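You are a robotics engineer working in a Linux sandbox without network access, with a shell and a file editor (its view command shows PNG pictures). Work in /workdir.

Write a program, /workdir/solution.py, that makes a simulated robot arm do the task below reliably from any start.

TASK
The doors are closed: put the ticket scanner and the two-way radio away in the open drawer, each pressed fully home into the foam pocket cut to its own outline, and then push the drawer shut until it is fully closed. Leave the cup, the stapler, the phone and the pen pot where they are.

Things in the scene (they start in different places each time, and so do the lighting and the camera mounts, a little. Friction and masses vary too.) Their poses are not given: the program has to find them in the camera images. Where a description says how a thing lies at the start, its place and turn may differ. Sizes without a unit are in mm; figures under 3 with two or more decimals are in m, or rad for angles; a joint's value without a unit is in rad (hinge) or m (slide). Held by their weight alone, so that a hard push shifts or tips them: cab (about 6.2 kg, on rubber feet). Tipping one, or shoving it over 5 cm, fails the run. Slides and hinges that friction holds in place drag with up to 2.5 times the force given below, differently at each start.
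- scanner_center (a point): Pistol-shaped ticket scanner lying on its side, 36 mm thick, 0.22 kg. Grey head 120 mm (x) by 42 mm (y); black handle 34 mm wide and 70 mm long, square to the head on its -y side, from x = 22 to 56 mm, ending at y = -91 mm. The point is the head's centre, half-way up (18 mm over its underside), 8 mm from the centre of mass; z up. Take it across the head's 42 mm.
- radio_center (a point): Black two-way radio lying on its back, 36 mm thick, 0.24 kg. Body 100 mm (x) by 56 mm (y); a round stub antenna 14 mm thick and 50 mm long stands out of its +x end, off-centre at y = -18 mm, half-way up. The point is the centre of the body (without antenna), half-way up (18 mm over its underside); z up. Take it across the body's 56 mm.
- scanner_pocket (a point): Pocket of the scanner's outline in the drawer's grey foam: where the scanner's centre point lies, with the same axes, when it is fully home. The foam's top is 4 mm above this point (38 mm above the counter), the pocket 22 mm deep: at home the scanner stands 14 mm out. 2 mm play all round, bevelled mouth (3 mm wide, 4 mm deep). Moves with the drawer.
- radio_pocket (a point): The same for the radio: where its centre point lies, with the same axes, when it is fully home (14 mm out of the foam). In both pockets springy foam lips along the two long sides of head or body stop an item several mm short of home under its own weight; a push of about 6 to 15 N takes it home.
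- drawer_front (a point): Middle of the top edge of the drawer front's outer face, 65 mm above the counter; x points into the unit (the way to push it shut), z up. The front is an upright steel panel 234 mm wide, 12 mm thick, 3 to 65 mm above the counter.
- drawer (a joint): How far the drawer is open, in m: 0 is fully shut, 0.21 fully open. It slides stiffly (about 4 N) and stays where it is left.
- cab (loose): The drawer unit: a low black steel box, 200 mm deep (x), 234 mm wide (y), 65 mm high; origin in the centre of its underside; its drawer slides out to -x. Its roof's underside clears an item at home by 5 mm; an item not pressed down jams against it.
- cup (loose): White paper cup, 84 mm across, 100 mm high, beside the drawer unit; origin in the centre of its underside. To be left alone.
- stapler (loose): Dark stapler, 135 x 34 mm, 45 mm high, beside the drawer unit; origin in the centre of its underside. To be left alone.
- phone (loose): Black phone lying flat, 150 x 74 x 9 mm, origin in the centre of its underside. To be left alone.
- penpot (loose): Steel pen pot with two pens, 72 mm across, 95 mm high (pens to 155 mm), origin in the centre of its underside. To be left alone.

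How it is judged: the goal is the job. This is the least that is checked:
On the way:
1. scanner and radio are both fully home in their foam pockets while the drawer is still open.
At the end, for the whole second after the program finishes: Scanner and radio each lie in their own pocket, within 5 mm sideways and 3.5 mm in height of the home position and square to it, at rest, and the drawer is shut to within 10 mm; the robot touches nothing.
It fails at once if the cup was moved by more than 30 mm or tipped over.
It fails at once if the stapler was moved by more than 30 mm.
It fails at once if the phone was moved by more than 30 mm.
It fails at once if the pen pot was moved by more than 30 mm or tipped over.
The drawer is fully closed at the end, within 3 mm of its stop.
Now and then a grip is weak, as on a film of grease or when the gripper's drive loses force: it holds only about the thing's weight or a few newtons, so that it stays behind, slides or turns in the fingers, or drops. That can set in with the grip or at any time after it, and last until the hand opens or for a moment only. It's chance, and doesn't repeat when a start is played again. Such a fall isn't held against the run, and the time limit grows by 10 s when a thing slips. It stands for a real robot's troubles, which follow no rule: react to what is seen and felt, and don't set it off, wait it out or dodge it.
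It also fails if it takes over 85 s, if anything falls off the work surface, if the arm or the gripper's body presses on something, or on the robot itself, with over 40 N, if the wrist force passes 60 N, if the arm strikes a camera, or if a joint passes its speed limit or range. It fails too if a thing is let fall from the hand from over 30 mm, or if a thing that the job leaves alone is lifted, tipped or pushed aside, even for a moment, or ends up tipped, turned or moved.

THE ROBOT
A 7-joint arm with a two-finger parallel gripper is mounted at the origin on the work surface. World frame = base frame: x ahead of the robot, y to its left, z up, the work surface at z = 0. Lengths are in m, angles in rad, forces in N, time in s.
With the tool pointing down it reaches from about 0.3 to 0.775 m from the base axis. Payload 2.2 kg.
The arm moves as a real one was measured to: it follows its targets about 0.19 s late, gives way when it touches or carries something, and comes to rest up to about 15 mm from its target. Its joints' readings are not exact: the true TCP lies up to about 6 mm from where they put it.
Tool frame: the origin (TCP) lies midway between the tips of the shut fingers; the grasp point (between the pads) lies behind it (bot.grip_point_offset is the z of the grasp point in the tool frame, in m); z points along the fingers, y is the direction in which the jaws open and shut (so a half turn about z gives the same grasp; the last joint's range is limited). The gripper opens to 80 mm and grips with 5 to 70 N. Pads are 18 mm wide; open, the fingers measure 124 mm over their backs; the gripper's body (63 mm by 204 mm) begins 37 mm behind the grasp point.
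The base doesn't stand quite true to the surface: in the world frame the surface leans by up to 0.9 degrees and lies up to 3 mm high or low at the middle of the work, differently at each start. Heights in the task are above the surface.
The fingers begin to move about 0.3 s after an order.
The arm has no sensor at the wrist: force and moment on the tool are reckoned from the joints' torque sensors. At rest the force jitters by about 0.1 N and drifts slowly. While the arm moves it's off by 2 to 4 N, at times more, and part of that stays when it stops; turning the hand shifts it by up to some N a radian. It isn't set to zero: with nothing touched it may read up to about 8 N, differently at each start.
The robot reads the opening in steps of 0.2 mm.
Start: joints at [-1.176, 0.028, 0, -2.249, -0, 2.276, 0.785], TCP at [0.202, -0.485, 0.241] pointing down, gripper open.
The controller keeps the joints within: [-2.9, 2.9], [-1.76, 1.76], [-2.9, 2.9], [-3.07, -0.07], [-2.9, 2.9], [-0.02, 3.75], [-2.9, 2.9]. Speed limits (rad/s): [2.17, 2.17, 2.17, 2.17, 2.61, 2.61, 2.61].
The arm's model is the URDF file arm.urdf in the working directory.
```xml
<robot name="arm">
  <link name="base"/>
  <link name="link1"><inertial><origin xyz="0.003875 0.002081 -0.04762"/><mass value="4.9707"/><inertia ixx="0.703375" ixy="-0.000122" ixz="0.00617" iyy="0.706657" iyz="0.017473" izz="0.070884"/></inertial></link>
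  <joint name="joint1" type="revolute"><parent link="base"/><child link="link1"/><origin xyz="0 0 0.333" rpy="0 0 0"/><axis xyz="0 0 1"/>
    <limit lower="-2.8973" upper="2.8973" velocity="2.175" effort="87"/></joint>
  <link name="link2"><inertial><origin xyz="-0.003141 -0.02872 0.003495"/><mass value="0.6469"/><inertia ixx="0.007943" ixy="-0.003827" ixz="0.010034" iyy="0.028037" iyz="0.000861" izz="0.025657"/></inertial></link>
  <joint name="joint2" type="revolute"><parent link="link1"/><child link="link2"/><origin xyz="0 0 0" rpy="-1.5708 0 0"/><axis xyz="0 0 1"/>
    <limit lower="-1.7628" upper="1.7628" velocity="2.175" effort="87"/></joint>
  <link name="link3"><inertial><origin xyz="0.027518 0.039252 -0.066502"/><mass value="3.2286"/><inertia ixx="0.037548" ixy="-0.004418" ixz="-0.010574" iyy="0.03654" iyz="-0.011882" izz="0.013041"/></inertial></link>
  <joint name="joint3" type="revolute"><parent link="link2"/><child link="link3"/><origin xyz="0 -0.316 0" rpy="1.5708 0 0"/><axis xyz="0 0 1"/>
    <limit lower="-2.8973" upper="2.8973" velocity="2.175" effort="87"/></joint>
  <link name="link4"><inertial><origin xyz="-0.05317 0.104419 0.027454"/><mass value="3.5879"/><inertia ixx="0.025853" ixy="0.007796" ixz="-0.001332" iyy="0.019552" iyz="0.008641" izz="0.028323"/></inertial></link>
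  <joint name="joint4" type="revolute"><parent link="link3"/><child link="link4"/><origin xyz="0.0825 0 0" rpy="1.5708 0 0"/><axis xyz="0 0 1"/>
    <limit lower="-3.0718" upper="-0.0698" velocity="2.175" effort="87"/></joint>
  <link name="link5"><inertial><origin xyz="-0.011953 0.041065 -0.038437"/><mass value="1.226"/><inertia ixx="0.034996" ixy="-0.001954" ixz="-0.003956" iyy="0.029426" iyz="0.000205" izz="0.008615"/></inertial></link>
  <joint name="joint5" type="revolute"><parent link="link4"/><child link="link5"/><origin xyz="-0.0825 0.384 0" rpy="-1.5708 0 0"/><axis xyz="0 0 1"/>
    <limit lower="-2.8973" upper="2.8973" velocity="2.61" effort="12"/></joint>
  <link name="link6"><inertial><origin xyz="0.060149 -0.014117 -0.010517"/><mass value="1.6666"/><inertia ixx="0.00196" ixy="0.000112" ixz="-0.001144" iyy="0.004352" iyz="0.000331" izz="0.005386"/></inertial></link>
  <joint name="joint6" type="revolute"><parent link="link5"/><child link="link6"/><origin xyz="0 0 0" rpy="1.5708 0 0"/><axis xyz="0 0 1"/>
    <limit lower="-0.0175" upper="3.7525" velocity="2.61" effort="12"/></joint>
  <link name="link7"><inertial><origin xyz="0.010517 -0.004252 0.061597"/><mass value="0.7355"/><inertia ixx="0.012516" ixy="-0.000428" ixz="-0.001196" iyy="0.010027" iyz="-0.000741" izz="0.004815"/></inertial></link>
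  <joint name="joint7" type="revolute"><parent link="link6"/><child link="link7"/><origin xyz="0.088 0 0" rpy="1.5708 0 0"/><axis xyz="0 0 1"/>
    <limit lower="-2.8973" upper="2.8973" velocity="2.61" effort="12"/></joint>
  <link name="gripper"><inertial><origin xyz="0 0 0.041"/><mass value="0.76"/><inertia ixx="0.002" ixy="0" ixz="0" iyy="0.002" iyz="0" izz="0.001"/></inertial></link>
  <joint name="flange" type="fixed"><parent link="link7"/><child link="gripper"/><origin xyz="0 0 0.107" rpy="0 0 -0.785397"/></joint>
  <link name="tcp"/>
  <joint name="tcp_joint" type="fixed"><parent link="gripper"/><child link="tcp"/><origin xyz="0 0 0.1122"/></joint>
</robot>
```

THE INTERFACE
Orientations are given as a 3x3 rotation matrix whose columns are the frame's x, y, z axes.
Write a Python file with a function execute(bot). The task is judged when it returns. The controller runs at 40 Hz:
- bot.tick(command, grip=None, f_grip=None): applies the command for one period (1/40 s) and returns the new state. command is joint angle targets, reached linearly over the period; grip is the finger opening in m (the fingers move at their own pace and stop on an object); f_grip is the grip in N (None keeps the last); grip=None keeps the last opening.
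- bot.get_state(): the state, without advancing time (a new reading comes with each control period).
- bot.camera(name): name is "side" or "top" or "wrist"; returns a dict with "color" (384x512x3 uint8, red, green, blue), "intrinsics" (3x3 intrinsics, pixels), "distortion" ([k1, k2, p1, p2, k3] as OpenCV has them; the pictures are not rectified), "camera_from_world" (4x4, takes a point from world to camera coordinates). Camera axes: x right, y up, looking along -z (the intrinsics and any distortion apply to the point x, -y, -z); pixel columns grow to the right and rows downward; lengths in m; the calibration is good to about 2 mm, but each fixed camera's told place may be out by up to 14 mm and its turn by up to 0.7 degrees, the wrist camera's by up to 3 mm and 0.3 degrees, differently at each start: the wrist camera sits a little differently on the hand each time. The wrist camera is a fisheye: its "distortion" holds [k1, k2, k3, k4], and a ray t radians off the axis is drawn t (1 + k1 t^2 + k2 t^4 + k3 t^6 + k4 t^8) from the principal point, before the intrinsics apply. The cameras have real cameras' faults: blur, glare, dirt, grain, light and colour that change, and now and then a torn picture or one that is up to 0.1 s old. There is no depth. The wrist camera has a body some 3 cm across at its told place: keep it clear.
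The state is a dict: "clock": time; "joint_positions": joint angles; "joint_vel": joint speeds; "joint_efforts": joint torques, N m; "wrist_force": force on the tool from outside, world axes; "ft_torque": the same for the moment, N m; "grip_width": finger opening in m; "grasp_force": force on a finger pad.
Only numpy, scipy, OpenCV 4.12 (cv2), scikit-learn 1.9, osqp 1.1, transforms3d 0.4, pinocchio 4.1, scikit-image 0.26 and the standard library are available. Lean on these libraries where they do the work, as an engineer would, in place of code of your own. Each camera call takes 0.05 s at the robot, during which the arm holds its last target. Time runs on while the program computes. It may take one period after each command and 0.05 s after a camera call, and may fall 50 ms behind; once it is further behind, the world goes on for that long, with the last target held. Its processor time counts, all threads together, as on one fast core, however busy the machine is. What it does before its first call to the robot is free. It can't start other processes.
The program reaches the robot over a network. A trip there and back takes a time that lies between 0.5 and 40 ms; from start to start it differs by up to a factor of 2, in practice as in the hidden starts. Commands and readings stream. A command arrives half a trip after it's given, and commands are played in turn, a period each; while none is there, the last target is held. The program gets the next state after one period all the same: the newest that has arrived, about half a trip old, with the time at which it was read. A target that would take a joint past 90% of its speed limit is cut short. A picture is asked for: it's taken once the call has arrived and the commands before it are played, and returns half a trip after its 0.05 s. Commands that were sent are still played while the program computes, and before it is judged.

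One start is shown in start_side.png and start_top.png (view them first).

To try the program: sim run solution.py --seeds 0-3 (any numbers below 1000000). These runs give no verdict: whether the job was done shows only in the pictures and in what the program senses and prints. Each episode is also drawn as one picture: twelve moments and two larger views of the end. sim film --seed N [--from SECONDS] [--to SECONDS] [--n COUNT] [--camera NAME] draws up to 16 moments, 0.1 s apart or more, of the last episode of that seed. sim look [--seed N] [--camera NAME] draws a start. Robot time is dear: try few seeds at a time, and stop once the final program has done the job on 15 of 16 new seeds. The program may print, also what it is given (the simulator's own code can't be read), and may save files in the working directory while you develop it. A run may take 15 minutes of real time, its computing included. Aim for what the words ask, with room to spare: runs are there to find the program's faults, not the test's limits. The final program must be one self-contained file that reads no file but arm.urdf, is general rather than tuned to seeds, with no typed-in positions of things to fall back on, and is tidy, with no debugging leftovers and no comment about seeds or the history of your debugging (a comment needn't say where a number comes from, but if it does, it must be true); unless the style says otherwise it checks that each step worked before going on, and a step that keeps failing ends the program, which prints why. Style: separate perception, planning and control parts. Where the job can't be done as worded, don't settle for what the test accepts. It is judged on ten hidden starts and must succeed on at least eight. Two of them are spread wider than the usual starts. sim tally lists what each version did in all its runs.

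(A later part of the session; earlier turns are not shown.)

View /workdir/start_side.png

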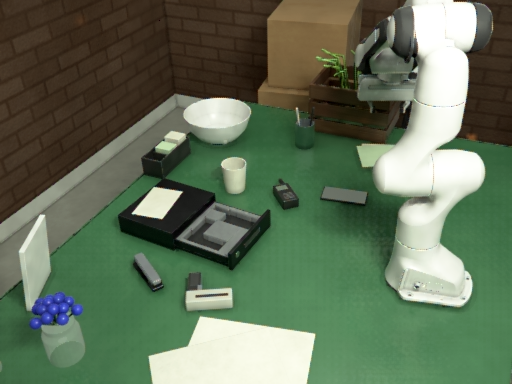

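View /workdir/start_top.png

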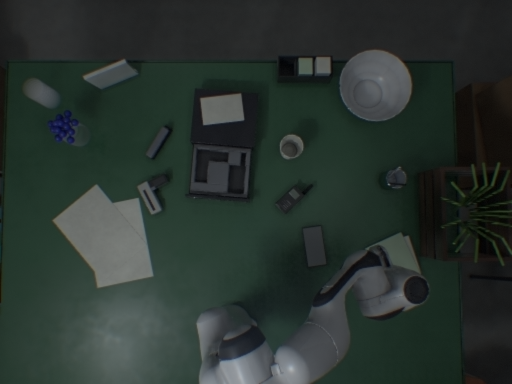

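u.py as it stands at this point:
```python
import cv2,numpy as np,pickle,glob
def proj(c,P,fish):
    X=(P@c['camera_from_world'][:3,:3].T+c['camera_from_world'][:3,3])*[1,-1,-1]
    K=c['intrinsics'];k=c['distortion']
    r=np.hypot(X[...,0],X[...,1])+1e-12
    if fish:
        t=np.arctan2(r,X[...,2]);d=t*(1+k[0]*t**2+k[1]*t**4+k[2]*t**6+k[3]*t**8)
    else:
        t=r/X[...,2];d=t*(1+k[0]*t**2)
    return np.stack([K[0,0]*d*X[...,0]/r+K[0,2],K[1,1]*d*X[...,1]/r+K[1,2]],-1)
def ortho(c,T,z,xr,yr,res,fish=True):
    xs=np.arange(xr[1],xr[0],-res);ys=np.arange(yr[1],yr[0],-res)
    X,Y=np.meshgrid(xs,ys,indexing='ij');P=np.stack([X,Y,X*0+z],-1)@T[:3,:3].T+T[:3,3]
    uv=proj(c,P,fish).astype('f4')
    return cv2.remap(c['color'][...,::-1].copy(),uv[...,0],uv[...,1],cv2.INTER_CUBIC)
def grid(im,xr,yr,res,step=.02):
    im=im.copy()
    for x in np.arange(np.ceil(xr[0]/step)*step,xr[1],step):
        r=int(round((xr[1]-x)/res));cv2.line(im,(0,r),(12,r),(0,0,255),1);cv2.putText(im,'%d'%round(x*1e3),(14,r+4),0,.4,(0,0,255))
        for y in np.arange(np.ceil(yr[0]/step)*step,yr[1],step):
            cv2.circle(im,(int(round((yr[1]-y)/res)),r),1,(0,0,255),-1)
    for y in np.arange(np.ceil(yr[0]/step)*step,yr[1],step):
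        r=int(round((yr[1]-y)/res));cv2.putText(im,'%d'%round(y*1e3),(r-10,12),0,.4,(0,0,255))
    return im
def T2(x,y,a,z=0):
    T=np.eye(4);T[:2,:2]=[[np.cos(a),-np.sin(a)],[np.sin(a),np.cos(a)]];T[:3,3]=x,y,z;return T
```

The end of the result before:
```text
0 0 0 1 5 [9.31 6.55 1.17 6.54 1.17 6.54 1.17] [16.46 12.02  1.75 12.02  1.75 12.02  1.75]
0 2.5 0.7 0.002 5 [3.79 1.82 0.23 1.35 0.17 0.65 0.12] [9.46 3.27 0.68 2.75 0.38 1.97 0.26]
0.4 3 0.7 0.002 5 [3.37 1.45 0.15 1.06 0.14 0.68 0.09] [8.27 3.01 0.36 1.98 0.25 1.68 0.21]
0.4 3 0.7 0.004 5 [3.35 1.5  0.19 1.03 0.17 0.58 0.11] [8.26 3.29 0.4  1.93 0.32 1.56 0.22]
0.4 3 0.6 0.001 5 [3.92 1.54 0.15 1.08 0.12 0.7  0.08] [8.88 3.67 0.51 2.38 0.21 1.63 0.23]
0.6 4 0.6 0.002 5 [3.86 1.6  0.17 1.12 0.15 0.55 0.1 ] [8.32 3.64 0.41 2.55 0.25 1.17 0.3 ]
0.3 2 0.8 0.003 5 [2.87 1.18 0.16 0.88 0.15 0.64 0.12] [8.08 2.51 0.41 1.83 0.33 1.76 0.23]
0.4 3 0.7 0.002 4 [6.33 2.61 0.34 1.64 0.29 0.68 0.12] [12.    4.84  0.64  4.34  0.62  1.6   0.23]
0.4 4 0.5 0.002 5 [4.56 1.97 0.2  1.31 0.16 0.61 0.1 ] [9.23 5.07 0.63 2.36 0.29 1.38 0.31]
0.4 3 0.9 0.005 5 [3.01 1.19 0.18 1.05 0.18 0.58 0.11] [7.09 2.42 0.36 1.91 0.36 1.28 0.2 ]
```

```bash
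cd /workdir; cat > ctl.py <<'E'
# ======================================================================== control
class Arm:
    """Cartesian motion of the downward-pointing hand. A pose is (x, y, z, yaw).

    The robot's own servo is a soft spring with dry friction, so the targets sent to it are
    offset by the torque that is wanted, divided by that spring's stiffness."""

    JOINT_STIFFNESS = np.array([40, 30, 50, 25, 35, 25, 10.0])
    JOINT_DAMPING = np.array([4, 6, 5, 5, 3, 2, 1.0])
    FRICTION = np.array([1.0, 1.0, 0.45, 0.7, 0.4, 0.8, 0.38])
    LIMITS = np.array([[-2.9, -1.76, -2.9, -3.07, -2.9, -0.02, -2.9],
                       [2.9, 1.76, 2.9, -0.07, 2.9, 3.75, 2.9]])
    LAG = 5  # periods from a target to the reading that shows it

    def __init__(self, bot, model):
        self.bot, self.model, self.data = bot, model, model.createData()
        self.tcp, self.flange = model.getFrameId("tcp"), model.getFrameId("gripper")
        self.state = bot.get_state()
        q = self.q
        self.targets = deque([q] * (self.LAG + 1), maxlen=self.LAG + 1)
        self.goal = self.pose()
        self.integral = np.zeros(7)
        self.push = np.zeros(3)  # force the hand is to exert, world axes
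        self.payload = 0.0       # weight carried, N
        self.yielding = []       # directions (6-vectors) in which errors are not fought
        self.opening, self.grip_force = 0.08, 20.0
        self.forces = deque([np.array(self.state["wrist_force"])], maxlen=4)

    @property
    def q(self):
        return np.array(self.state["joint_positions"])

    @property
    def force(self):
        return np.mean(self.forces, axis=0)

    @property
    def width(self):
        return self.state["grip_width"]

    @property
    def clock(self):
        return self.state["clock"]

    def frame(self, q=None):
        pin.framesForwardKinematics(self.model, self.data, self.q if q is None else q)
        return self.data.oMf[self.tcp].homogeneous.copy()

    def pose(self):
        return flat_pose(self.frame())

    def jacobian(self, q, frame):
        return pin.computeFrameJacobian(self.model, self.data, q, frame, pin.LOCAL_WORLD_ALIGNED)

    def solve(self, pose, q, steps=2):
        """Joint angles for a pose, from nearby ones, with the elbow kept upright."""
        want, q = hand_frame(pose), q.copy()
        free = [0, 1, 3, 4, 5, 6]
        for _ in range(steps):
            have = self.frame(q)
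            error = np.r_[want[:3, 3] - have[:3, 3], pin.log3(want[:3, :3] @ have[:3, :3].T)]
            J = self.jacobian(q, self.tcp)[:, free]
            q[free] += np.linalg.solve(J.T @ J + 1e-5 * np.eye(6), J.T @ error)
        return np.clip(q, self.LIMITS[0] + 0.05, self.LIMITS[1] - 0.05)

    def step(self, pose=None):
        """One control period towards the pose."""
        if pose is not None:
            self.goal = np.array(pose, float)
        q, last = self.q, self.targets[-1]
        target = self.solve(self.goal, last)
        speed = (target - last) / DT
        accel = (target - 2 * last + self.targets[-2]) / DT ** 2
        self.targets.append(target)

        Jf, J = self.jacobian(q, self.flange), self.jacobian(q, self.tcp)
        slide, turn = Jf[:3].T @ Jf[:3], Jf[3:].T @ Jf[3:]
        K = np.diag(self.JOINT_STIFFNESS) + 450 * slide + 20 * turn
        B = np.diag(self.JOINT_DAMPING) + 33 * slide + 2 * turn
        inertia = pin.crba(self.model, self.data, q)
        inertia = np.triu(inertia) + np.triu(inertia, 1).T

        error = self.targets[0] - q
        if self.yielding:
            A = np.array(self.yielding) @ J
            give = np.linalg.solve(K, A.T)
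            error = error - give @ np.linalg.solve(A @ give, A @ error)
        self.integral += 2.5 * DT * K @ np.clip(error, -0.01, 0.01)
        self.integral = np.clip(self.integral, -6 * self.FRICTION, 6 * self.FRICTION)
        torque = (B @ speed + inertia @ np.clip(accel, -8, 8) + self.integral
                  + 0.8 * self.FRICTION * np.clip(speed / 0.02 + error / 0.003, -1, 1)
                  + J[:3].T @ (self.push + [0, 0, self.payload]))
        command = target + 0.4 * error + np.linalg.solve(K, torque)
        command = np.clip(command, self.LIMITS[0] + 0.02, self.LIMITS[1] - 0.02)
        self.state = self.bot.tick(command, self.opening, self.grip_force)
        self.forces.append(np.array(self.state["wrist_force"]))

    def wait(self, seconds):
        for _ in range(round(seconds / DT)):
            self.step()

    def move(self, *poses, speed=0.3, stop=None):
        """Move through the poses, rounding the corners. Returns False if stop() ended the move."""
        legs, at, begin = [], self.goal.copy(), 0.0
        for pose in poses:
            change = np.array(pose, float) - at
            length = np.linalg.norm(change[:3])
            span = max(0.3, length / speed, 2.1 * np.sqrt(length), 1.1 * abs(change[3]),
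                       0.9 * np.sqrt(abs(change[3])))
            if legs:
                begin -= 0.35 * min(span, legs[-1][1])
            legs.append((begin, span, change))
            at, begin = at + change, begin + span
        start = self.goal.copy()
        for t in np.arange(DT, begin + DT, DT):
            self.step(start + sum(ease((t - t0) / span) * change for t0, span, change in legs))
            if stop and stop():
                return False
        return True

    def settle(self, tolerance=0.003, timeout=0.8):
        """Wait until the hand is at rest near its goal."""
        self.wait(self.LAG * DT)
        for _ in range(round(timeout / DT)):
            before = self.pose()
            self.step()
            now = self.pose()
            weight = [1, 1, 1, 0.1]
            if (np.linalg.norm(pose_change(now, self.goal) * weight) < tolerance
                    and np.linalg.norm(pose_change(before, now) * weight) < 0.005 * DT):
                return
E
cat > head.py <<'E'
from collections import deque

import cv2
import numpy as np
import pinocchio as pin

cv2.setNumThreads(1)

DT = 1 / 40
MM = 1e-3


def wrap(angle):
    return (angle + np.pi) % (2 * np.pi) - np.pi


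def ease(u):
    u = min(max(u, 0.0), 1.0)
    return u ** 3 * (10 - 15 * u + 6 * u * u)


def level_frame(pose):
    """4x4 frame with z up from (x, y, z, yaw)."""
    c, s = np.cos(pose[3]), np.sin(pose[3])
    return np.array([[c, -s, 0, pose[0]], [s, c, 0, pose[1]], [0, 0, 1, pose[2]], [0, 0, 0, 1.0]])


def hand_frame(pose):
    return level_frame(pose) @ np.diag([1.0, -1, -1, 1])


def flat_pose(frame):
    return np.r_[frame[:3, 3], np.arctan2(frame[1, 0], frame[0, 0])]


def pose_change(a, b):
    return np.r_[b[:3] - a[:3], wrap(b[3] - a[3])]


def apply(frame, points):
    return np.asarray(points) @ frame[:3, :3].T + frame[:3, 3]


E
cat head.py ctl.py > ex2.py; cat >> ex2.py <<'E'
import pickle,time
np.set_printoptions(precision=2,suppress=True,linewidth=150)
def execute(bot):
    arm=Arm(bot,pin.buildModelFromUrdf('arm.urdf'));out=[]
    def snap(n):
        c=bot.camera(n);out.append((n,c,arm.frame()))
    snap('top');snap('side')
    for p in [(.45,0,.28,0),(.44,.2,.15,0),(.46,0.05,.15,0),(.48,-.08,.15,0),(.44,-.22,.15,0)]:
        arm.move(p);t=arm.clock;arm.settle(.001);snap('wrist')
        print(round(arm.clock-t,2),pose_change(arm.goal,arm.pose())*1e3,arm.force,arm.integral,round(arm.clock,1))
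    pickle.dump(out,open('data/ex2_%d.pkl'%(time.time()*10),'wb'))
E
for s in 1 5 8 9 11; do sim run ex2.py --seeds $s; mv data/ex2_1?????*.pkl data/s$s.pkl; done
python3 -c "
from u import *
rows=[np.hstack([pickle.load(open(f'data/s{s}.pkl','rb'))[i][1]['color'][...,::-1] for i in (2,3,4,6)]) for s in (1,5,8,9,11)]
cv2.imwrite('m.png',np.vstack(rows))"
```

View /workdir/m.png

```text
seed 1: ran (9.54 s)
  peaks (forces smoothed over 0.04 s; joint_speed as a share of its limit): {'wrist_N': 2.12, 'joint_speed': 0.62}
  printed:
    0.2 [-0.85 -0.35 -0.35 -0.87] [ 0.08 -0.98 -1.18] [-0.05 -1.14 -0.27  1.02 -0.05  0.1  -0.17] 2.1
    0.92 [-0.47 -0.92  0.35 -2.81] [ 1.3   0.99 -1.43] [ 0.37 -1.15  0.69  1.32 -0.08  0.65 -0.19] 4.2
    0.62 [-0.54  0.71  0.22  3.36] [ 1.71  0.08 -0.15] [ 0.01 -1.47  0.74  0.74 -0.    0.59 -0.06] 5.7
    0.32 [-0.04  0.62 -0.59  2.77] [ 2.36  0.49 -1.22] [ 0.02 -1.11  0.82  0.95 -0.03  0.22 -0.1 ] 6.8
    0.45 [-0.09  0.92  0.01  3.56] [ 2.74 -0.65  0.04] [-0.13 -0.93  0.68  0.95 -0.01  0.09 -0.07] 8.2
seed 1 drawn, picture: /workdir/pics/film_2_1.png
1 run
seed 5: ran (9.57 s)
  peaks (forces smoothed over 0.04 s; joint_speed as a share of its limit): {'wrist_N': 2.14, 'joint_speed': 0.62}
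  printed:
    0.2 [-0.85 -0.33 -0.34 -0.85] [-1.48 -6.03 -1.81] [-0.05 -1.14 -0.28  1.02 -0.05  0.1  -0.17] 2.1
    0.92 [-0.47 -0.91  0.36 -2.77] [-1.18 -6.6  -1.32] [ 0.36 -1.15  0.66  1.32 -0.08  0.65 -0.19] 4.2
    0.62 [-0.55  0.69  0.21  3.35] [ 0.28 -4.85  0.02] [ 0.01 -1.47  0.73  0.74 -0.    0.59 -0.06] 5.7
    0.33 [-0.03  0.63 -0.58  2.78] [ 0.92 -5.22 -0.29] [ 0.02 -1.11  0.82  0.95 -0.03  0.22 -0.1 ] 6.8
    0.47 [-0.06  0.93  0.02  3.47] [-1.64 -5.8  -1.24] [-0.14 -0.93  0.68  0.96 -0.    0.1  -0.07] 8.2
seed 5 drawn, picture: /workdir/pics/film_3_5.png
1 run
seed 8: ran (9.57 s)
  peaks (forces smoothed over 0.04 s; joint_speed as a share of its limit): {'wrist_N': 2.13, 'joint_speed': 0.62}
  printed:
    0.2 [-0.85 -0.34 -0.34 -0.86] [2.78 0.4  3.46] [-0.05 -1.14 -0.28  1.02 -0.05  0.1  -0.17] 2.1
    0.92 [-0.47 -0.92  0.37 -2.8 ] [3.74 0.23 3.5 ] [ 0.37 -1.15  0.68  1.32 -0.08  0.65 -0.19] 4.2
    0.62 [-0.54  0.71  0.21  3.37] [ 4.33 -0.41  3.77] [ 0.01 -1.47  0.74  0.74 -0.    0.59 -0.06] 5.7
    0.33 [-0.04  0.62 -0.59  2.76] [ 4.35 -1.09  2.42] [ 0.02 -1.11  0.82  0.95 -0.03  0.22 -0.1 ] 6.9
    0.45 [-0.1   0.92 -0.    3.54] [3.08 0.01 4.18] [-0.13 -0.93  0.68  0.95 -0.01  0.1  -0.07] 8.2
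seed 8 drawn, picture: /workdir/pics/film_4_8.png
1 run
seed 9: ran (9.53 s)
  peaks (forces smoothed over 0.04 s; joint_speed as a share of its limit): {'wrist_N': 2.15, 'joint_speed': 0.62}
  printed:
    0.2 [-0.84 -0.35 -0.34 -0.87] [-3.68 -0.34 -3.51] [-0.05 -1.14 -0.27  1.02 -0.05  0.1  -0.17] 2.1
    0.92 [-0.46 -0.93  0.36 -2.82] [-1.34  1.61 -4.2 ] [ 0.37 -1.16  0.69  1.32 -0.08  0.65 -0.19] 4.2
    0.62 [-0.55  0.72  0.21  3.41] [-3.1   0.51 -1.95] [ 0.01 -1.47  0.74  0.74 -0.    0.59 -0.06] 5.7
    0.33 [-0.04  0.63 -0.6   2.78] [-1.8   0.37 -2.99] [ 0.01 -1.11  0.82  0.96 -0.03  0.22 -0.1 ] 6.8
    0.45 [-0.09  0.92  0.01  3.57] [-2.42  0.41 -2.42] [-0.13 -0.93  0.68  0.95 -0.01  0.09 -0.07] 8.2
seed 9 drawn, picture: /workdir/pics/film_5_9.png
1 run
seed 11: ran (9.57 s)
  peaks (forces smoothed over 0.04 s; joint_speed as a share of its limit): {'wrist_N': 2.17, 'joint_speed': 0.63}
  printed:
    0.17 [-0.51  0.32 -0.46  1.22] [-2.09  2.29 -2.07] [ 0.34 -1.14 -0.01  1.06 -0.08  0.1  -0.22] 2.1
    0.55 [-0.38 -0.72 -0.5  -2.92] [-1.85  2.48 -2.58] [ 0.33 -1.47  0.59  1.28 -0.03  0.55 -0.13] 3.8
    0.6 [-0.37  0.04  0.26  1.59] [ 0.12  2.04 -1.87] [-0.08 -1.62  0.7   0.73  0.01  0.59 -0.08] 5.3
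    0.62 [-0.04  0.63 -0.69  2.36] [-2.31  1.96 -1.34] [-0.3  -1.25  0.65  1.14  0.03  0.18 -0.06] 6.7
    0.57 [-0.12  0.94  0.04  2.82] [-0.96  0.47 -1.92] [-0.37 -0.95  0.56  1.01  0.03  0.11 -0.07] 8.2
seed 11 drawn, picture: /workdir/pics/film_6_11.png
1 run
```

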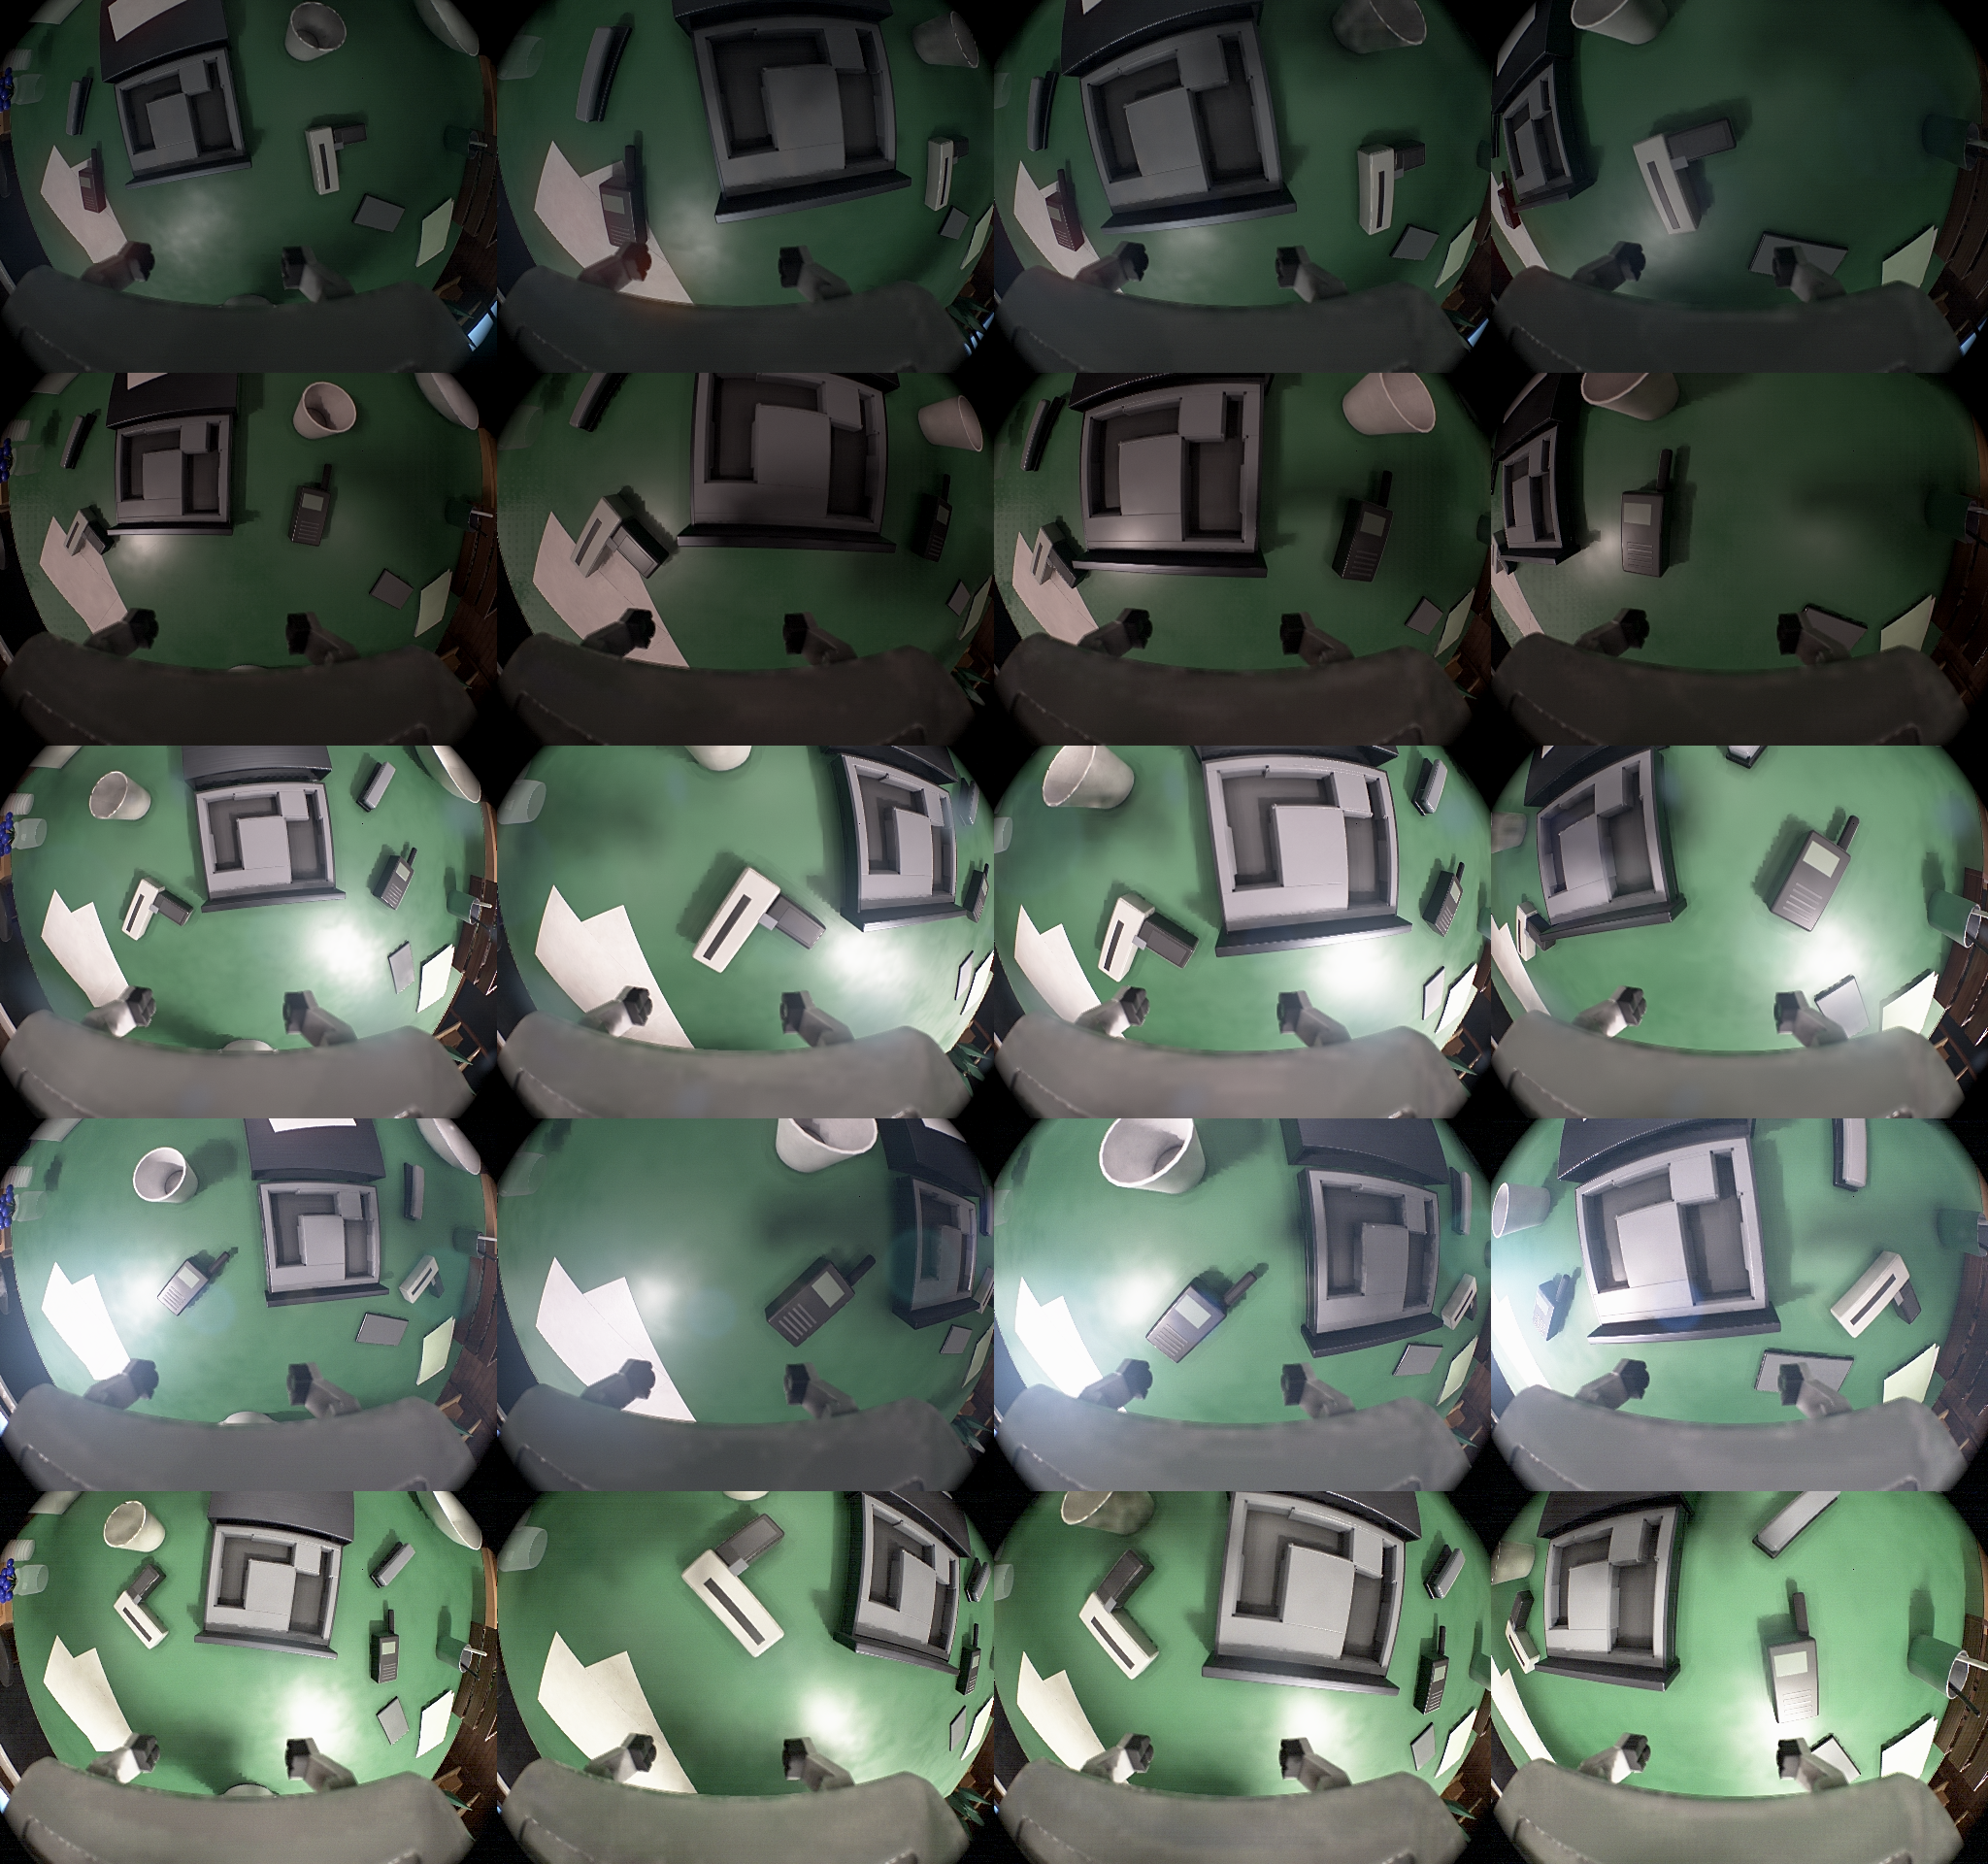

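```bash
cd /workdir; cat > head.py <<'E'
from collections import deque, namedtuple

import cv2
import numpy as np
import pinocchio as pin

cv2.setNumThreads(1)

DT = 1 / 40
MM = 1e-3
DEG = np.pi / 180


class Failure(Exception):
    """A step that cannot be completed."""


# ======================================================================== geometry
def frame(x=0.0, y=0.0, z=0.0, yaw=0.0, pitch=0.0, roll=0.0):
    T = np.eye(4)
    T[:3, :3], T[:3, 3] = pin.rpy.rpyToMatrix(roll, pitch, yaw), (x, y, z)
    return T


def pose_of(T):
    """(x, y, z, yaw, pitch, roll) of a 4x4 frame."""
    return np.r_[T[:3, 3], pin.rpy.matrixToRpy(T[:3, :3].copy())[::-1]]


def between(a, b):
    """Pose of frame b as seen from frame a."""
    return pose_of(np.linalg.inv(a) @ b)


def apply(T, points):
    return np.asarray(points) @ T[:3, :3].T + T[:3, 3]


def tilt(T):
    return np.arccos(min(1.0, T[2, 2]))


def wrap(angle):
    return (angle + np.pi) % (2 * np.pi) - np.pi


def ease(u):
    u = min(max(u, 0.0), 1.0)
    return u ** 3 * (10 - 15 * u + 6 * u * u)


E
cat > shapes.py <<'E'
# ======================================================================== shapes (given in mm)
class Shape:
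    """A rigid thing as sampled edges, plus the boxes that can hide edges behind them.

    An edge's contrast is +1 if, seen from above, its left side is the brighter one, -1 if it
    is the darker one and 0 if that depends on light and background."""

    def __init__(self, name, top, spacing):
        self.name, self.top, self.spacing = name, top * MM, spacing
        self.points, self.tangents = np.zeros((0, 3)), np.zeros((0, 3))
        self.contrast, self.flat = np.zeros(0), np.zeros(0, bool)
        self.boxes = np.zeros((0, 2, 3))

    def edge(self, a, b, contrast=0, flat=False):
        """Edges marked flat lie in the top plane and make up the search template."""
        a, b = np.array(a, float), np.array(b, float)
        length = np.linalg.norm(b - a)
        count = max(1, round((length - 4) / self.spacing))
        along = 2 + (np.arange(count) + 0.5) / count * (length - 4)
        tangent = (b - a) / length
        self.points = np.r_[self.points, (a + along[:, None] * tangent) * MM]
        self.tangents = np.r_[self.tangents, np.tile(tangent, (count, 1))]
        self.contrast = np.r_[self.contrast, [contrast] * count]
        self.flat = np.r_[self.flat, [flat] * count]

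    def path(self, corners, z, contrast=0, flat=False, closed=True):
        for a, b in zip(corners, corners[1:] + corners[:1] if closed else corners[1:]):
            self.edge((*a, z), (*b, z), contrast, flat)

    def rectangle(self, x0, x1, y0, y1, z, contrast=0, flat=False):
        self.path([(x0, y0), (x1, y0), (x1, y1), (x0, y1)], z, contrast, flat)

    def box(self, x0, x1, y0, y1, z0, z1):
        self.boxes = np.r_[self.boxes, np.array([[[x0, y0, z0], [x1, y1, z1]]]) * MM]

    def hides(self, eye, points):
        """Which points lie behind this shape; all in the shape's frame."""
        ray = (points - eye)[:, None] + 1e-9
        near = (self.boxes[:, 0] + 0.8 * MM - eye) / ray
        far = (self.boxes[:, 1] - 0.8 * MM - eye) / ray
        enter, leave = np.minimum(near, far).max(2), np.maximum(near, far).min(2)
        return ((enter < leave) & (enter < 1) & (leave > 0)).any(1)


def scanner_outline(gap):
    g = gap
    return [(-60 - g, -21 - g), (22 - g, -21 - g), (22 - g, -91 - g), (56 + g, -91 - g),
            (56 + g, -21 - g), (60 + g, -21 - g), (60 + g, 21 + g), (-60 - g, 21 + g)]


def radio_outline(gap):
    g = gap
    return [(-50 - g, -28 - g), (50 + g, -28 - g), (50 + g, -25 - g), (100 + g, -25 - g),
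            (100 + g, -11 + g), (50 + g, -11 + g), (50 + g, 28 + g), (-50 - g, 28 + g)]


def without_stubs(shape, corners, z, **kind):
    for a, b in zip(corners, corners[1:] + corners[:1]):
        if np.hypot(a[0] - b[0], a[1] - b[1]) > 8:
            shape.edge((*a, z), (*b, z), **kind)


def scanner_shape():
    s = Shape("scanner", top=18, spacing=5)
    s.box(-60, 60, -21, 21, -18, 18)
    s.box(22, 56, -91, -21, -18, 18)
    without_stubs(s, scanner_outline(0), 17, flat=True)
    without_stubs(s, scanner_outline(0), -17)
    s.edge((31, -21, 17), (56, -21, 17), +1, True)       # grey head against black handle
    s.rectangle(-50, 35, 0, 10, 18.3, -1, True)          # dark stripe
    s.path([(22, -39), (31, -39), (31, -21)], 18.3, +1, True, closed=False)  # trigger
    return s


def radio_shape():
    s = Shape("radio", top=18, spacing=5)
    s.box(-50, 50, -28, 28, -18, 18)
    s.rectangle(-50, 50, -28, 28, 17, flat=True)
    s.rectangle(-50, 50, -28, 28, -17)
    s.path([(54, -25), (100, -25), (100, -11), (54, -11)], 0, closed=False)  # antenna
    s.rectangle(12, 38, -19, 19, 18.3, +1, True)         # display
    for x in range(-40, -10, 7):                         # loudspeaker bars
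        s.edge((x + 1.3, -17, 18.3), (x + 1.3, 17, 18.3), +1)
        s.edge((x - 1.3, -17, 18.3), (x - 1.3, 17, 18.3), -1)
    return s


FOAM_TOP = 38
POCKETS = {"scanner": (118, 72), "radio": (78, -62)}


def drawer_shape():
    """Origin on the counter, under the middle of the front's outer face."""
    s = Shape("drawer", top=FOAM_TOP, spacing=8)
    for name, outline in (("scanner", scanner_outline), ("radio", radio_outline)):
        def at(gap):
            return [tuple(np.add(corner, POCKETS[name])) for corner in outline(gap)]
        without_stubs(s, at(5), FOAM_TOP)
        without_stubs(s, at(2), FOAM_TOP - 4, contrast=-1, flat=True)
    return s


E
cat > perc.py <<'E'
# ======================================================================== perception
class View:
    """One calibrated picture, with the shapes known to stand in front of the scene."""

    def __init__(self, picture, fisheye=True, blockers=()):
        self.fisheye, self.blockers = fisheye, list(blockers)
        self.K, self.distortion = picture["intrinsics"], picture["distortion"]
        self.from_world = np.diag([1.0, -1, -1, 1]) @ picture["camera_from_world"]
        self.eye = np.linalg.inv(self.from_world)[:3, 3]
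        colour = cv2.GaussianBlur(picture["color"].astype(np.float32), (0, 0), 0.7)
        colour = np.sqrt(colour / (colour[::4, ::4].mean() + 5) + 0.15)
        opponent = np.array([[0.33, 0.34, 0.33], [-0.5, 1, -0.5], [0.4, 0, -0.4]], np.float32)
        self.image = cv2.transform(colour, opponent)  # brightness, green, red-blue

    def project(self, points):
        p = apply(self.from_world, points)
        off_axis = np.hypot(p[..., 0], p[..., 1]) + 1e-9
        k = self.distortion
        if self.fisheye:
            t = np.arctan2(off_axis, p[..., 2])
            s = t * t
            radius = t * (1 + s * (k[0] + s * (k[1] + s * (k[2] + s * k[3]))))
        else:
            t = off_axis / p[..., 2]
            radius = t * (1 + t * t * (k[0] + t * t * k[1]))
        return p[..., :2] * (radius / off_axis)[..., None] * np.diag(self.K)[:2] + self.K[:2, 2]

    def in_picture(self, pixels):
        height, width = self.image.shape[:2]
        u, v = pixels[..., 0], pixels[..., 1]
        inside = (u > 4) & (u < width - 5) & (v > 4) & (v < height - 5)
        if self.fisheye:
            inside &= np.hypot(u - self.K[0, 2], v - self.K[1, 2]) < 1.15 * self.K[0, 0]
        return inside

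    def sees(self, points, blockers=()):
        seen = self.in_picture(self.project(points))
        for shape, T in self.blockers + list(blockers):
            back = np.linalg.inv(T)
            seen &= ~shape.hides(apply(back, self.eye), apply(back, points))
        return seen

    def sample(self, pixels):
        pixels = pixels.astype(np.float32)
        return cv2.remap(self.image, pixels[..., 0], pixels[..., 1], cv2.INTER_LINEAR,
                         borderMode=cv2.BORDER_REPLICATE)


class EdgeProfiles:
    """The picture's edges found along the normals of a shape's visible edges."""

    def __init__(self, view, shape, T, reach, blockers):
        world = apply(T, shape.points)
        self.index = np.flatnonzero(view.sees(world, [(shape, T), *blockers]))
        if not len(self.index):
            return
        self.view, self.points = view, shape.points[self.index]
        world = world[self.index]
        self.pixels = view.project(world)
        along = view.project(world + MM * shape.tangents[self.index] @ T[:3, :3].T) - self.pixels
        along /= np.linalg.norm(along, axis=1, keepdims=True) + 1e-9
        self.normal = np.c_[along[:, 1], -along[:, 0]]
        self.zoom = view.K[0, 0] / np.linalg.norm(world - view.eye, axis=1)  # pixels per metre
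        half = int(np.clip(reach * np.median(self.zoom), 5, 40))
        steps = np.arange(-half - 2, half + 3.0)
        line = self.pixels[:, None] + steps[:, None] * self.normal[:, None]
        profile = sum(view.sample(line + k * along[:, None]) for k in (-1.5, 0, 1.5)) / 3
        slope = profile[:, 2:] - profile[:, :-2]
        contrast = shape.contrast[self.index, None]
        size = np.where(contrast == 0, np.linalg.norm(slope, axis=2), contrast * slope[..., 0])
        left, mid, right = size[:, :-2], size[:, 1:-1], size[:, 2:]
        peak = (mid > left) & (mid >= right) & (mid > 0)
        shift = 0.5 * (left - right) / np.minimum(left - 2 * mid + right, -1e-9)
        self.offsets = steps[2:-2] + np.where(peak, shift, 0)
        nearby = cv2.dilate(np.linalg.norm(slope, axis=2), np.ones((1, 9), np.uint8))[:, 1:-1]
        self.strength = peak * mid ** 2 / (mid ** 2 + (0.35 * nearby) ** 2 + 0.035 ** 2)

    def shift(self, T):
        return ((self.view.project(apply(T, self.points)) - self.pixels) * self.normal).sum(1)

    def match(self, T, width):
        """Per sample: distance to the picture's edge in pixels, and the evidence for it."""
        gap = self.offsets - self.shift(T)[:, None]
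        width = np.maximum(width * self.zoom, 0.9)[:, None]
        vote = self.strength * np.exp(-0.5 * (gap / width) ** 2)
        total = vote.sum(1)
        return (vote * gap).sum(1) / (total + 1e-9), total

    def jacobian(self, T):
        base = self.shift(T)
        return np.stack([self.shift(T @ nudge) - base for nudge in NUDGES], 1) / 1e-4


NUDGES = [frame(*(1e-4 * axis)) for axis in np.eye(6)]
Fit = namedtuple("Fit", "T score seen")


def fit_shape(shape, views, start, spread, reach=6 * MM, blockers=(), prior=None):
    """Pose that lays the shape's edges on those in the pictures.

    spread holds the standard deviations of the pose about prior (by default the start)."""
    T, prior = start, start if prior is None else prior
    stiffness = np.diag(1 / np.square(spread))
    for widths in (reach * np.array([0.7, 0.7, 0.5, 0.5, 0.35, 0.35, 0.25]),
                   MM * np.array([1.4, 1.1, 0.9, 0.7, 0.7, 0.7])):
        profiles = [EdgeProfiles(view, shape, T, 2.5 * widths[0], blockers) for view in views]
        profiles = [p for p in profiles if len(p.index)]
        if not profiles:
            return Fit(start, 0.0, 0.0)
        J = np.concatenate([p.jacobian(T) for p in profiles])
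        zoom = np.concatenate([p.zoom for p in profiles])
        for width in widths:
            gap, evidence = np.concatenate([p.match(T, width) for p in profiles], axis=1)
            weight = evidence / (evidence + 0.4) / (1.5 ** 2 + (2 * width * zoom) ** 2)
            T = T @ frame(*np.linalg.solve(J.T * weight @ J + stiffness,
                                           J.T @ (weight * gap) + stiffness @ between(T, prior)))
    evidence = np.concatenate([p.match(T, 0.8 * MM)[1] for p in profiles])
    return Fit(T, np.minimum(evidence, 1).mean(), len(evidence) / len(views) / len(shape.points))


class EdgeMap:
    """A picture redrawn from above on a level plane, as evidence for edges of each direction."""

    CELL, DIRECTIONS = 3 * MM, 24

    def __init__(self, view, height, low, high, margin):
        self.height, self.margin = height, int(margin / self.CELL) + 2
        self.low = np.array(low)
        self.size = np.ceil((np.array(high) - low) / self.CELL).astype(int)
        x, y = (self.low[k] + self.CELL * np.arange(-self.margin, self.size[k] + self.margin)
                for k in (0, 1))
        grid = np.stack(np.broadcast_arrays(x[:, None], y[None], height), -1)
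        pixels = view.project(grid)
        plan = cv2.GaussianBlur(view.sample(pixels), (0, 0), 0.6)
        dx, dy = cv2.Sobel(plan, -1, 0, 1, scale=0.25), cv2.Sobel(plan, -1, 1, 0, scale=0.25)
        xx, yy, xy = (cv2.transform(a * b, np.ones((1, 3), np.float32))
                      for a, b in ((dx, dx), (dy, dy), (dx, dy)))
        scale = view.in_picture(pixels).astype(np.float32) / (xx + yy + 0.05 ** 2)
        dx, dy = dx[..., 0] * np.sqrt(scale), dy[..., 0] * np.sqrt(scale)
        self.plain, self.signed = [], []
        for angle in np.arange(self.DIRECTIONS) * 2 * np.pi / self.DIRECTIONS:
            c, s = float(np.cos(angle)), float(np.sin(angle))
            rise = np.maximum(c * dx + s * dy, 0)
            self.signed.append(self.spread(rise * rise))
            if angle < np.pi - 1e-6:
                self.plain.append(self.spread((c * c * xx + s * s * yy + 2 * c * s * xy) * scale))

    @staticmethod
    def spread(evidence):
        return (100 * cv2.blur(evidence * evidence, (2, 2))).astype(np.uint16)

    def search(self, shape, yaws, count):
        """The best few distinct poses of the shape's flat template."""
        points, tangents = shape.points[shape.flat], shape.tangents[shape.flat]
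        contrast = shape.contrast[shape.flat]
        normal = np.arctan2(tangents[:, 0], -tangents[:, 1]) + np.pi * (contrast < 0)
        rows, columns = self.size
        found = []
        for yaw in yaws:
            cells = np.round(apply(frame(yaw=yaw), points)[:, :2] / self.CELL + 0.5).astype(int)
            turns = np.round((normal + yaw) / (2 * np.pi) * self.DIRECTIONS).astype(int)
            total = np.zeros((rows, columns), np.uint16)
            for (i, j), turn, sign in zip((cells + self.margin).tolist(), turns.tolist(), contrast):
                layers = self.signed if sign else self.plain
                total += layers[turn % len(layers)][i:i + rows, j:j + columns]
            for _ in range(2):
                i, j = np.unravel_index(total.argmax(), total.shape)
                found.append((total[i, j] / 100 / len(points), *(self.low + self.CELL * np.r_[i, j]), yaw))
                total[max(i - 10, 0):i + 10, max(j - 10, 0):j + 10] = 0
        best = []
        for score, x, y, yaw in sorted(found, reverse=True):
            if all(np.hypot(x - b[1], y - b[2]) > 0.02 or abs(wrap(yaw - b[3])) > 0.4 for b in best):
                best.append((score, x, y, yaw))
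        return [(score, frame(x, y, self.height - shape.top, yaw)) for score, x, y, yaw in best[:count]]


E
cat > t1.py <<'E'
exec(open('head.py').read()+open('shapes.py').read()+open('perc.py').read())
import u,pickle,time,glob
np.set_printoptions(precision=1,suppress=True,linewidth=170)
def load(s):
    if s==0: return [(n,c,None) for n,c,_ in pickle.load(open(glob.glob('data/ex1*')[0],'rb'))[0] if 1][:2]+pickle.load(open(glob.glob('data/ex1*')[0],'rb'))[0][3:]
    return pickle.load(open(f'data/s{s}.pkl','rb'))
U=np.array([1e3]*3+[1/DEG]*3)
shapes=[drawer_shape(),scanner_shape(),radio_shape()]
if __name__=='__main__':
  res={}
  for s in (0,1,5,8,9,11):
    o=load(s);V=[View(c) for n,c,_ in o[2:]]
    t=time.process_time();em=EdgeMap(V[0],.036,(.28,-.45),(.72,.45),.24);print(s,'map',time.process_time()-t)
    for sh in shapes:
        t=time.process_time();c=em.search(sh,np.arange(-180,180,5)*DEG if sh.name!='drawer' else np.arange(-40,40,2.5)*DEG,3);t1=time.process_time()
        sp=[.02,.02,.004,.2,.012,.012]
        f=[fit_shape(sh,V[:1],T,sp) for _,T in c];t2=time.process_time()
        print(sh.name,[round(a,2) for a,_ in c],[round(a.score,2) for a in f],pose_of(f[0].T)*U,round(t1-t,3),round(t2-t1,3))
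        g=[fit_shape(sh,[v],f[0].T,sp) for v in V[1:]]
        for k,a in enumerate(g):
            print('      ',between(f[0].T,a.T)*U,round(a.score,2),round(a.seen,2))
            if a.seen>.3:res.setdefault(sh.name,[]).append((o[3+k][1],a.T,a.score))
  pickle.dump(res,open('data/fits.pkl','wb'))
E
OMP_NUM_THREADS=1 python3 t1.py
```

```text
0 map 0.12252328199999996
drawer [np.float64(0.8), np.float64(0.35), np.float64(0.35)] [np.float64(0.46), np.float64(0.26), np.float64(0.27)] [439.9 -15.8  -5.   -6.1   0.3   0.2] 0.061 0.057
       [ 0.4  1.8  7.   0.1 -0.4 -0.3] 0.56 0.87
       [-0.2  1.6  7.8  0.1 -0.4 -0.4] 0.53 0.93
       [ 2.9 -6.1  4.3  0.   0.2 -0.6] 0.37 1.0
       [-2.  -3.3  5.9  0.3 -0.6 -0.8] 0.45 1.0
       [-8.9  5.8  2.4  0.3  0.3  0.2] 0.55 1.0
scanner [np.float64(0.52), np.float64(0.5), np.float64(0.45)] [np.float64(0.48), np.float64(0.61), np.float64(0.35)] [561.4  46.6  21.1  -5.5   0.1  -0.4] 0.171 0.035
       [ 0.7  3.3  1.6 -0.4 -0.1  0.1] 0.47 0.69
       [ 2.2  0.7  4.9 -3.  -0.1  0.1] 0.29 0.72
       [ 5.  -4.  -5.6 -0.8  0.2 -0.1] 0.45 0.8
       [ 4.   0.3  3.  -0.6 -0.1 -0.2] 0.36 0.78
       [-2.5 10.6 -4.9 -0.5 -0.  -0.2] 0.33 0.76
radio [np.float64(0.61), np.float64(0.6), np.float64(0.56)] [np.float64(0.25), np.float64(0.66), np.float64(0.29)] [507.5 -84.4  15.4 174.5   0.    0.4] 0.102 0.028
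       [-0.8  1.8  2.3 -0.5  0.1  0. ] 0.27 0.82
       [ 0.3  3.9  0.1 -0.  -0.   0.1] 0.25 0.82
       [-5.1  4.8  1.4 -0.7  0.1  0. ] 0.19 0.82
       [ 3.7  5.8  1.3 -0.2  0.   0.2] 0.18 0.83
       [-2.1  0.1  0.8 -0.4  0.   0.3] 0.24 0.82
1 map 0.07859248299999999
drawer [np.float64(0.84), np.float64(0.44), np.float64(0.43)] [np.float64(0.53), np.float64(0.33), np.float64(0.36)] [421.5  90.1  -8.    9.4   0.5  -0.1] 0.058 0.034
       [ 8.1 -0.9  5.8 -0.  -0.2 -0.7] 0.51 1.0
       [ 2.4  2.5  4.3  0.1 -0.1 -0.1] 0.57 1.0
       [-4.7  6.9  0.9  0.2  0.3  0. ] 0.65 1.0
       [-7.9 10.8  0.9  1.   0.3 -0. ] 0.6 0.93
scanner [np.float64(0.78), np.float64(0.64), np.float64(0.51)] [np.float64(0.64), np.float64(0.39), np.float64(0.34)] [ 442.2 -160.8   17.9   15.7   -0.1   -0.1] 0.166 0.035
       [ 6.2 -5.9 -1.  -1.4  0.2 -0.3] 0.57 0.79
       [ 3.7  1.8  0.6  0.2  0.3 -0.1] 0.64 0.8
       [-2.3  4.8 -0.4 -0.  -0.1  0.1] 0.56 0.8
       [-7.3 10.  -3.4 -0.1  0.1  0.1] 0.57 0.79
radio [np.float64(0.67), np.float64(0.62), np.float64(0.59)] [np.float64(0.28), np.float64(0.32), np.float64(0.47)] [ 509.7   39.8   17.5 -171.7   -0.    -0.5] 0.116 0.033
       [-5.6 -2.1  1.7  0.7 -0.   0.1] 0.17 0.82
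       [-2.4 -2.9  1.6  1.3 -0.  -0. ] 0.28 0.73
       [ 3.2 -1.4  2.2  1.4  0.  -0.3] 0.37 0.82
       [ 1.2 -1.6  2.1  2.  -0.1 -0.1] 0.28 0.85
5 map 0.08337249499999988
drawer [np.float64(0.89), np.float64(0.48), np.float64(0.4)] [np.float64(0.55), np.float64(0.35), np.float64(0.36)] [454.2 122.6  -7.8  -2.1   0.4  -0.1] 0.063 0.041
       [ 6.7  0.4  4.2 -0.4 -0.1 -0.2] 0.43 0.94
       [ 0.   4.7  2.  -0.  -0.3  0.7] 0.53 1.0
       [-5.8  3.1  2.5  0.7 -0.   0.1] 0.59 1.0
       [-0.4  6.   1.4  1.7  0.1  0.2] 0.44 0.75
scanner [np.float64(0.72), np.float64(0.67), np.float64(0.55)] [np.float64(0.72), np.float64(0.4), np.float64(0.41)] [454.4 373.7  12.8 -47.8  -0.3  -0.2] 0.184 0.033
       [-1.1  9.7  2.1 -0.9 -0.3 -0.1] 0.61 0.77
       [-7.6  6.3 -0.8 -0.3 -0.2 -0. ] 0.69 0.75
       [-12.1   1.8  -2.2   0.5  -0.1  -0. ] 0.63 0.74
       [-4.6 -0.1  0.2 -6.8  0.  -0. ] 0.54 0.24
radio [np.float64(0.69), np.float64(0.65), np.float64(0.63)] [np.float64(0.29), np.float64(0.37), np.float64(0.51)] [529.4  58.3  21.6 179.5  -0.    0. ] 0.126 0.036
       [-4.  -5.7  1.8  0.7  0.   0.1] 0.21 0.82
       [-1.  -2.9 -1.7  0.3 -0.1 -0. ] 0.24 0.82
       [ 2.6  2.5 -1.3 -1.1 -0.  -0.3] 0.32 0.82
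       [-0.   7.   0.7 -3.   0.1 -0.6] 0.26 0.83
8 map 0.14567272200000003
drawer [np.float64(0.78), np.float64(0.4), np.float64(0.39)] [np.float64(0.51), np.float64(0.3), np.float64(0.26)] [456.8 -68.2  -5.8   6.6   0.3  -0.2] 0.059 0.029
       [ 6.9  0.7  6.3  0.7 -0.5 -0.9] 0.53 0.96
       [ 3.9  5.8  5.8 -0.1 -0.1 -0.1] 0.58 1.0
       [-0.6  6.1  2.3  0.5 -0.1 -0.1] 0.52 1.0
       [-8.   0.5  4.3  1.1  0.   0.7] 0.32 1.0
scanner [np.float64(0.72), np.float64(0.52), np.float64(0.45)] [np.float64(0.69), np.float64(0.46), np.float64(0.29)] [436.2 187.   12.9 -33.9  -0.2  -0. ] 0.178 0.026
       [3.7 8.5 2.8 0.8 0.3 0.1] 0.7 0.8
       [-3.7  5.5 -0.6  0.6  0.3  0.1] 0.71 0.75
       [-8.2  2.3 -2.1 -0.   0.2  0. ] 0.68 0.76
       [-11.8  -0.5  -2.4  -0.3  -0.    0. ] 0.68 0.75
radio [np.float64(0.6), np.float64(0.52), np.float64(0.51)] [np.float64(0.61), np.float64(0.19), np.float64(0.23)] [ 502.4 -327.8   18.   -26.3   -0.1    0.2] 0.135 0.028
       [-4.2  0.1  0.2  0.3  0.   0. ] 0.31 0.48
       [ 1.6  6.6  2.8  1.3 -0.1 -0.1] 0.67 0.85
       [-4.8  3.4  0.5  1.9  0.1  0.3] 0.6 0.84
       [-4.4  3.9 -4.   1.   0.   0.2] 0.39 0.82
9 map 0.09956444600000047
drawer [np.float64(0.73), np.float64(0.35), np.float64(0.32)] [np.float64(0.53), np.float64(0.32), np.float64(0.37)] [ 420.5 -170.3    0.1    6.5   -0.1   -0.3] 0.055 0.031
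       [ 2.6  5.1  5.2 -1.4  0.4 -0.4] 0.42 0.86
       [3.8 3.5 2.6 0.3 0.1 0. ] 0.58 1.0
       [-2.9  3.9  0.7  0.1  0.5 -0.3] 0.52 1.0
       [-8.7  7.3 -1.8  0.1  0.2 -1. ] 0.5 1.0
scanner [np.float64(0.53), np.float64(0.47), np.float64(0.39)] [np.float64(0.69), np.float64(0.37), np.float64(0.38)] [ 457.2 -429.8   19.9  -42.2   -0.4   -0.5] 0.183 0.037
       [ 1.8 -1.   0.2 -0.1  0.   0. ] 0.45 0.08
       [ 2.8  2.   0.1  1.7 -0.3 -0.4] 0.7 0.65
       [-6.9  3.4  1.4  0.8 -0.3 -0.3] 0.69 0.75
       [-4.2  2.9 -0.7  0.8 -0.2 -0.4] 0.46 0.77
radio [np.float64(0.45), np.float64(0.45), np.float64(0.44)] [np.float64(0.47), np.float64(0.21), np.float64(0.2)] [425.5  98.7  15.2 -42.4  -0.1  -0.1] 0.137 0.034
       [ 4.4  4.7 -1.7 -2.2  0.2  0.3] 0.62 0.82
       [-1.7  2.7 -0.9 -2.1 -0.1  0. ] 0.56 0.87
       [-11.1   1.4  -5.7  -3.9  -0.4   0.1] 0.26 0.87
       [-12.9  -2.3  -3.1   0.4  -0.3  -0.3] 0.23 0.87
11 map 0.0868854859999999
drawer [np.float64(0.8), np.float64(0.44), np.float64(0.39)] [np.float64(0.51), np.float64(0.32), np.float64(0.24)] [456.3 -55.6  -7.2  -6.5   0.3  -0.2] 0.071 0.032
       [ 0.   6.   6.4 -0.2 -0.6 -0.8] 0.49 0.99
       [ 3.5  5.3  3.8  0.5 -0.8 -0.1] 0.63 1.0
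       [-4.   5.2  1.3  0.2 -0.1 -0. ] 0.53 1.0
       [-7.6 -2.6  3.7  2.  -0.2  0.1] 0.3 1.0
scanner [np.float64(0.73), np.float64(0.55), np.float64(0.48)] [np.float64(0.68), np.float64(0.44), np.float64(0.35)] [507.6 183.1  11.7  40.7  -0.1  -0.4] 0.196 0.036
       [ 6.2  1.1  0.5 -0.1 -0.1 -0. ] 0.48 0.66
       [ 6.   4.9 -1.3  0.2  0.1 -0.1] 0.68 0.8
       [ 1.2  8.6 -4.4  0.1  0.  -0.1] 0.72 0.8
       [-3.2 12.4 -6.  -0.5  0.1 -0. ] 0.7 0.8
radio [np.float64(0.72), np.float64(0.57), np.float64(0.55)] [np.float64(0.61), np.float64(0.27), np.float64(0.27)] [ 436.2 -313.2   16.    10.    -0.2    0. ] 0.11 0.026
       [-3.5 -6.8 -0.3  2.4 -0.1 -0.2] 0.41 0.83
       [ 4.3  4.   1.1  2.7 -0.1 -0.1] 0.63 0.87
       [-3.7  3.2 -2.1 -0.4 -0.1 -0.1] 0.63 0.87
       [-1.3  6.3 -3.  -6.  -0.1 -0.1] 0.22 0.87
```

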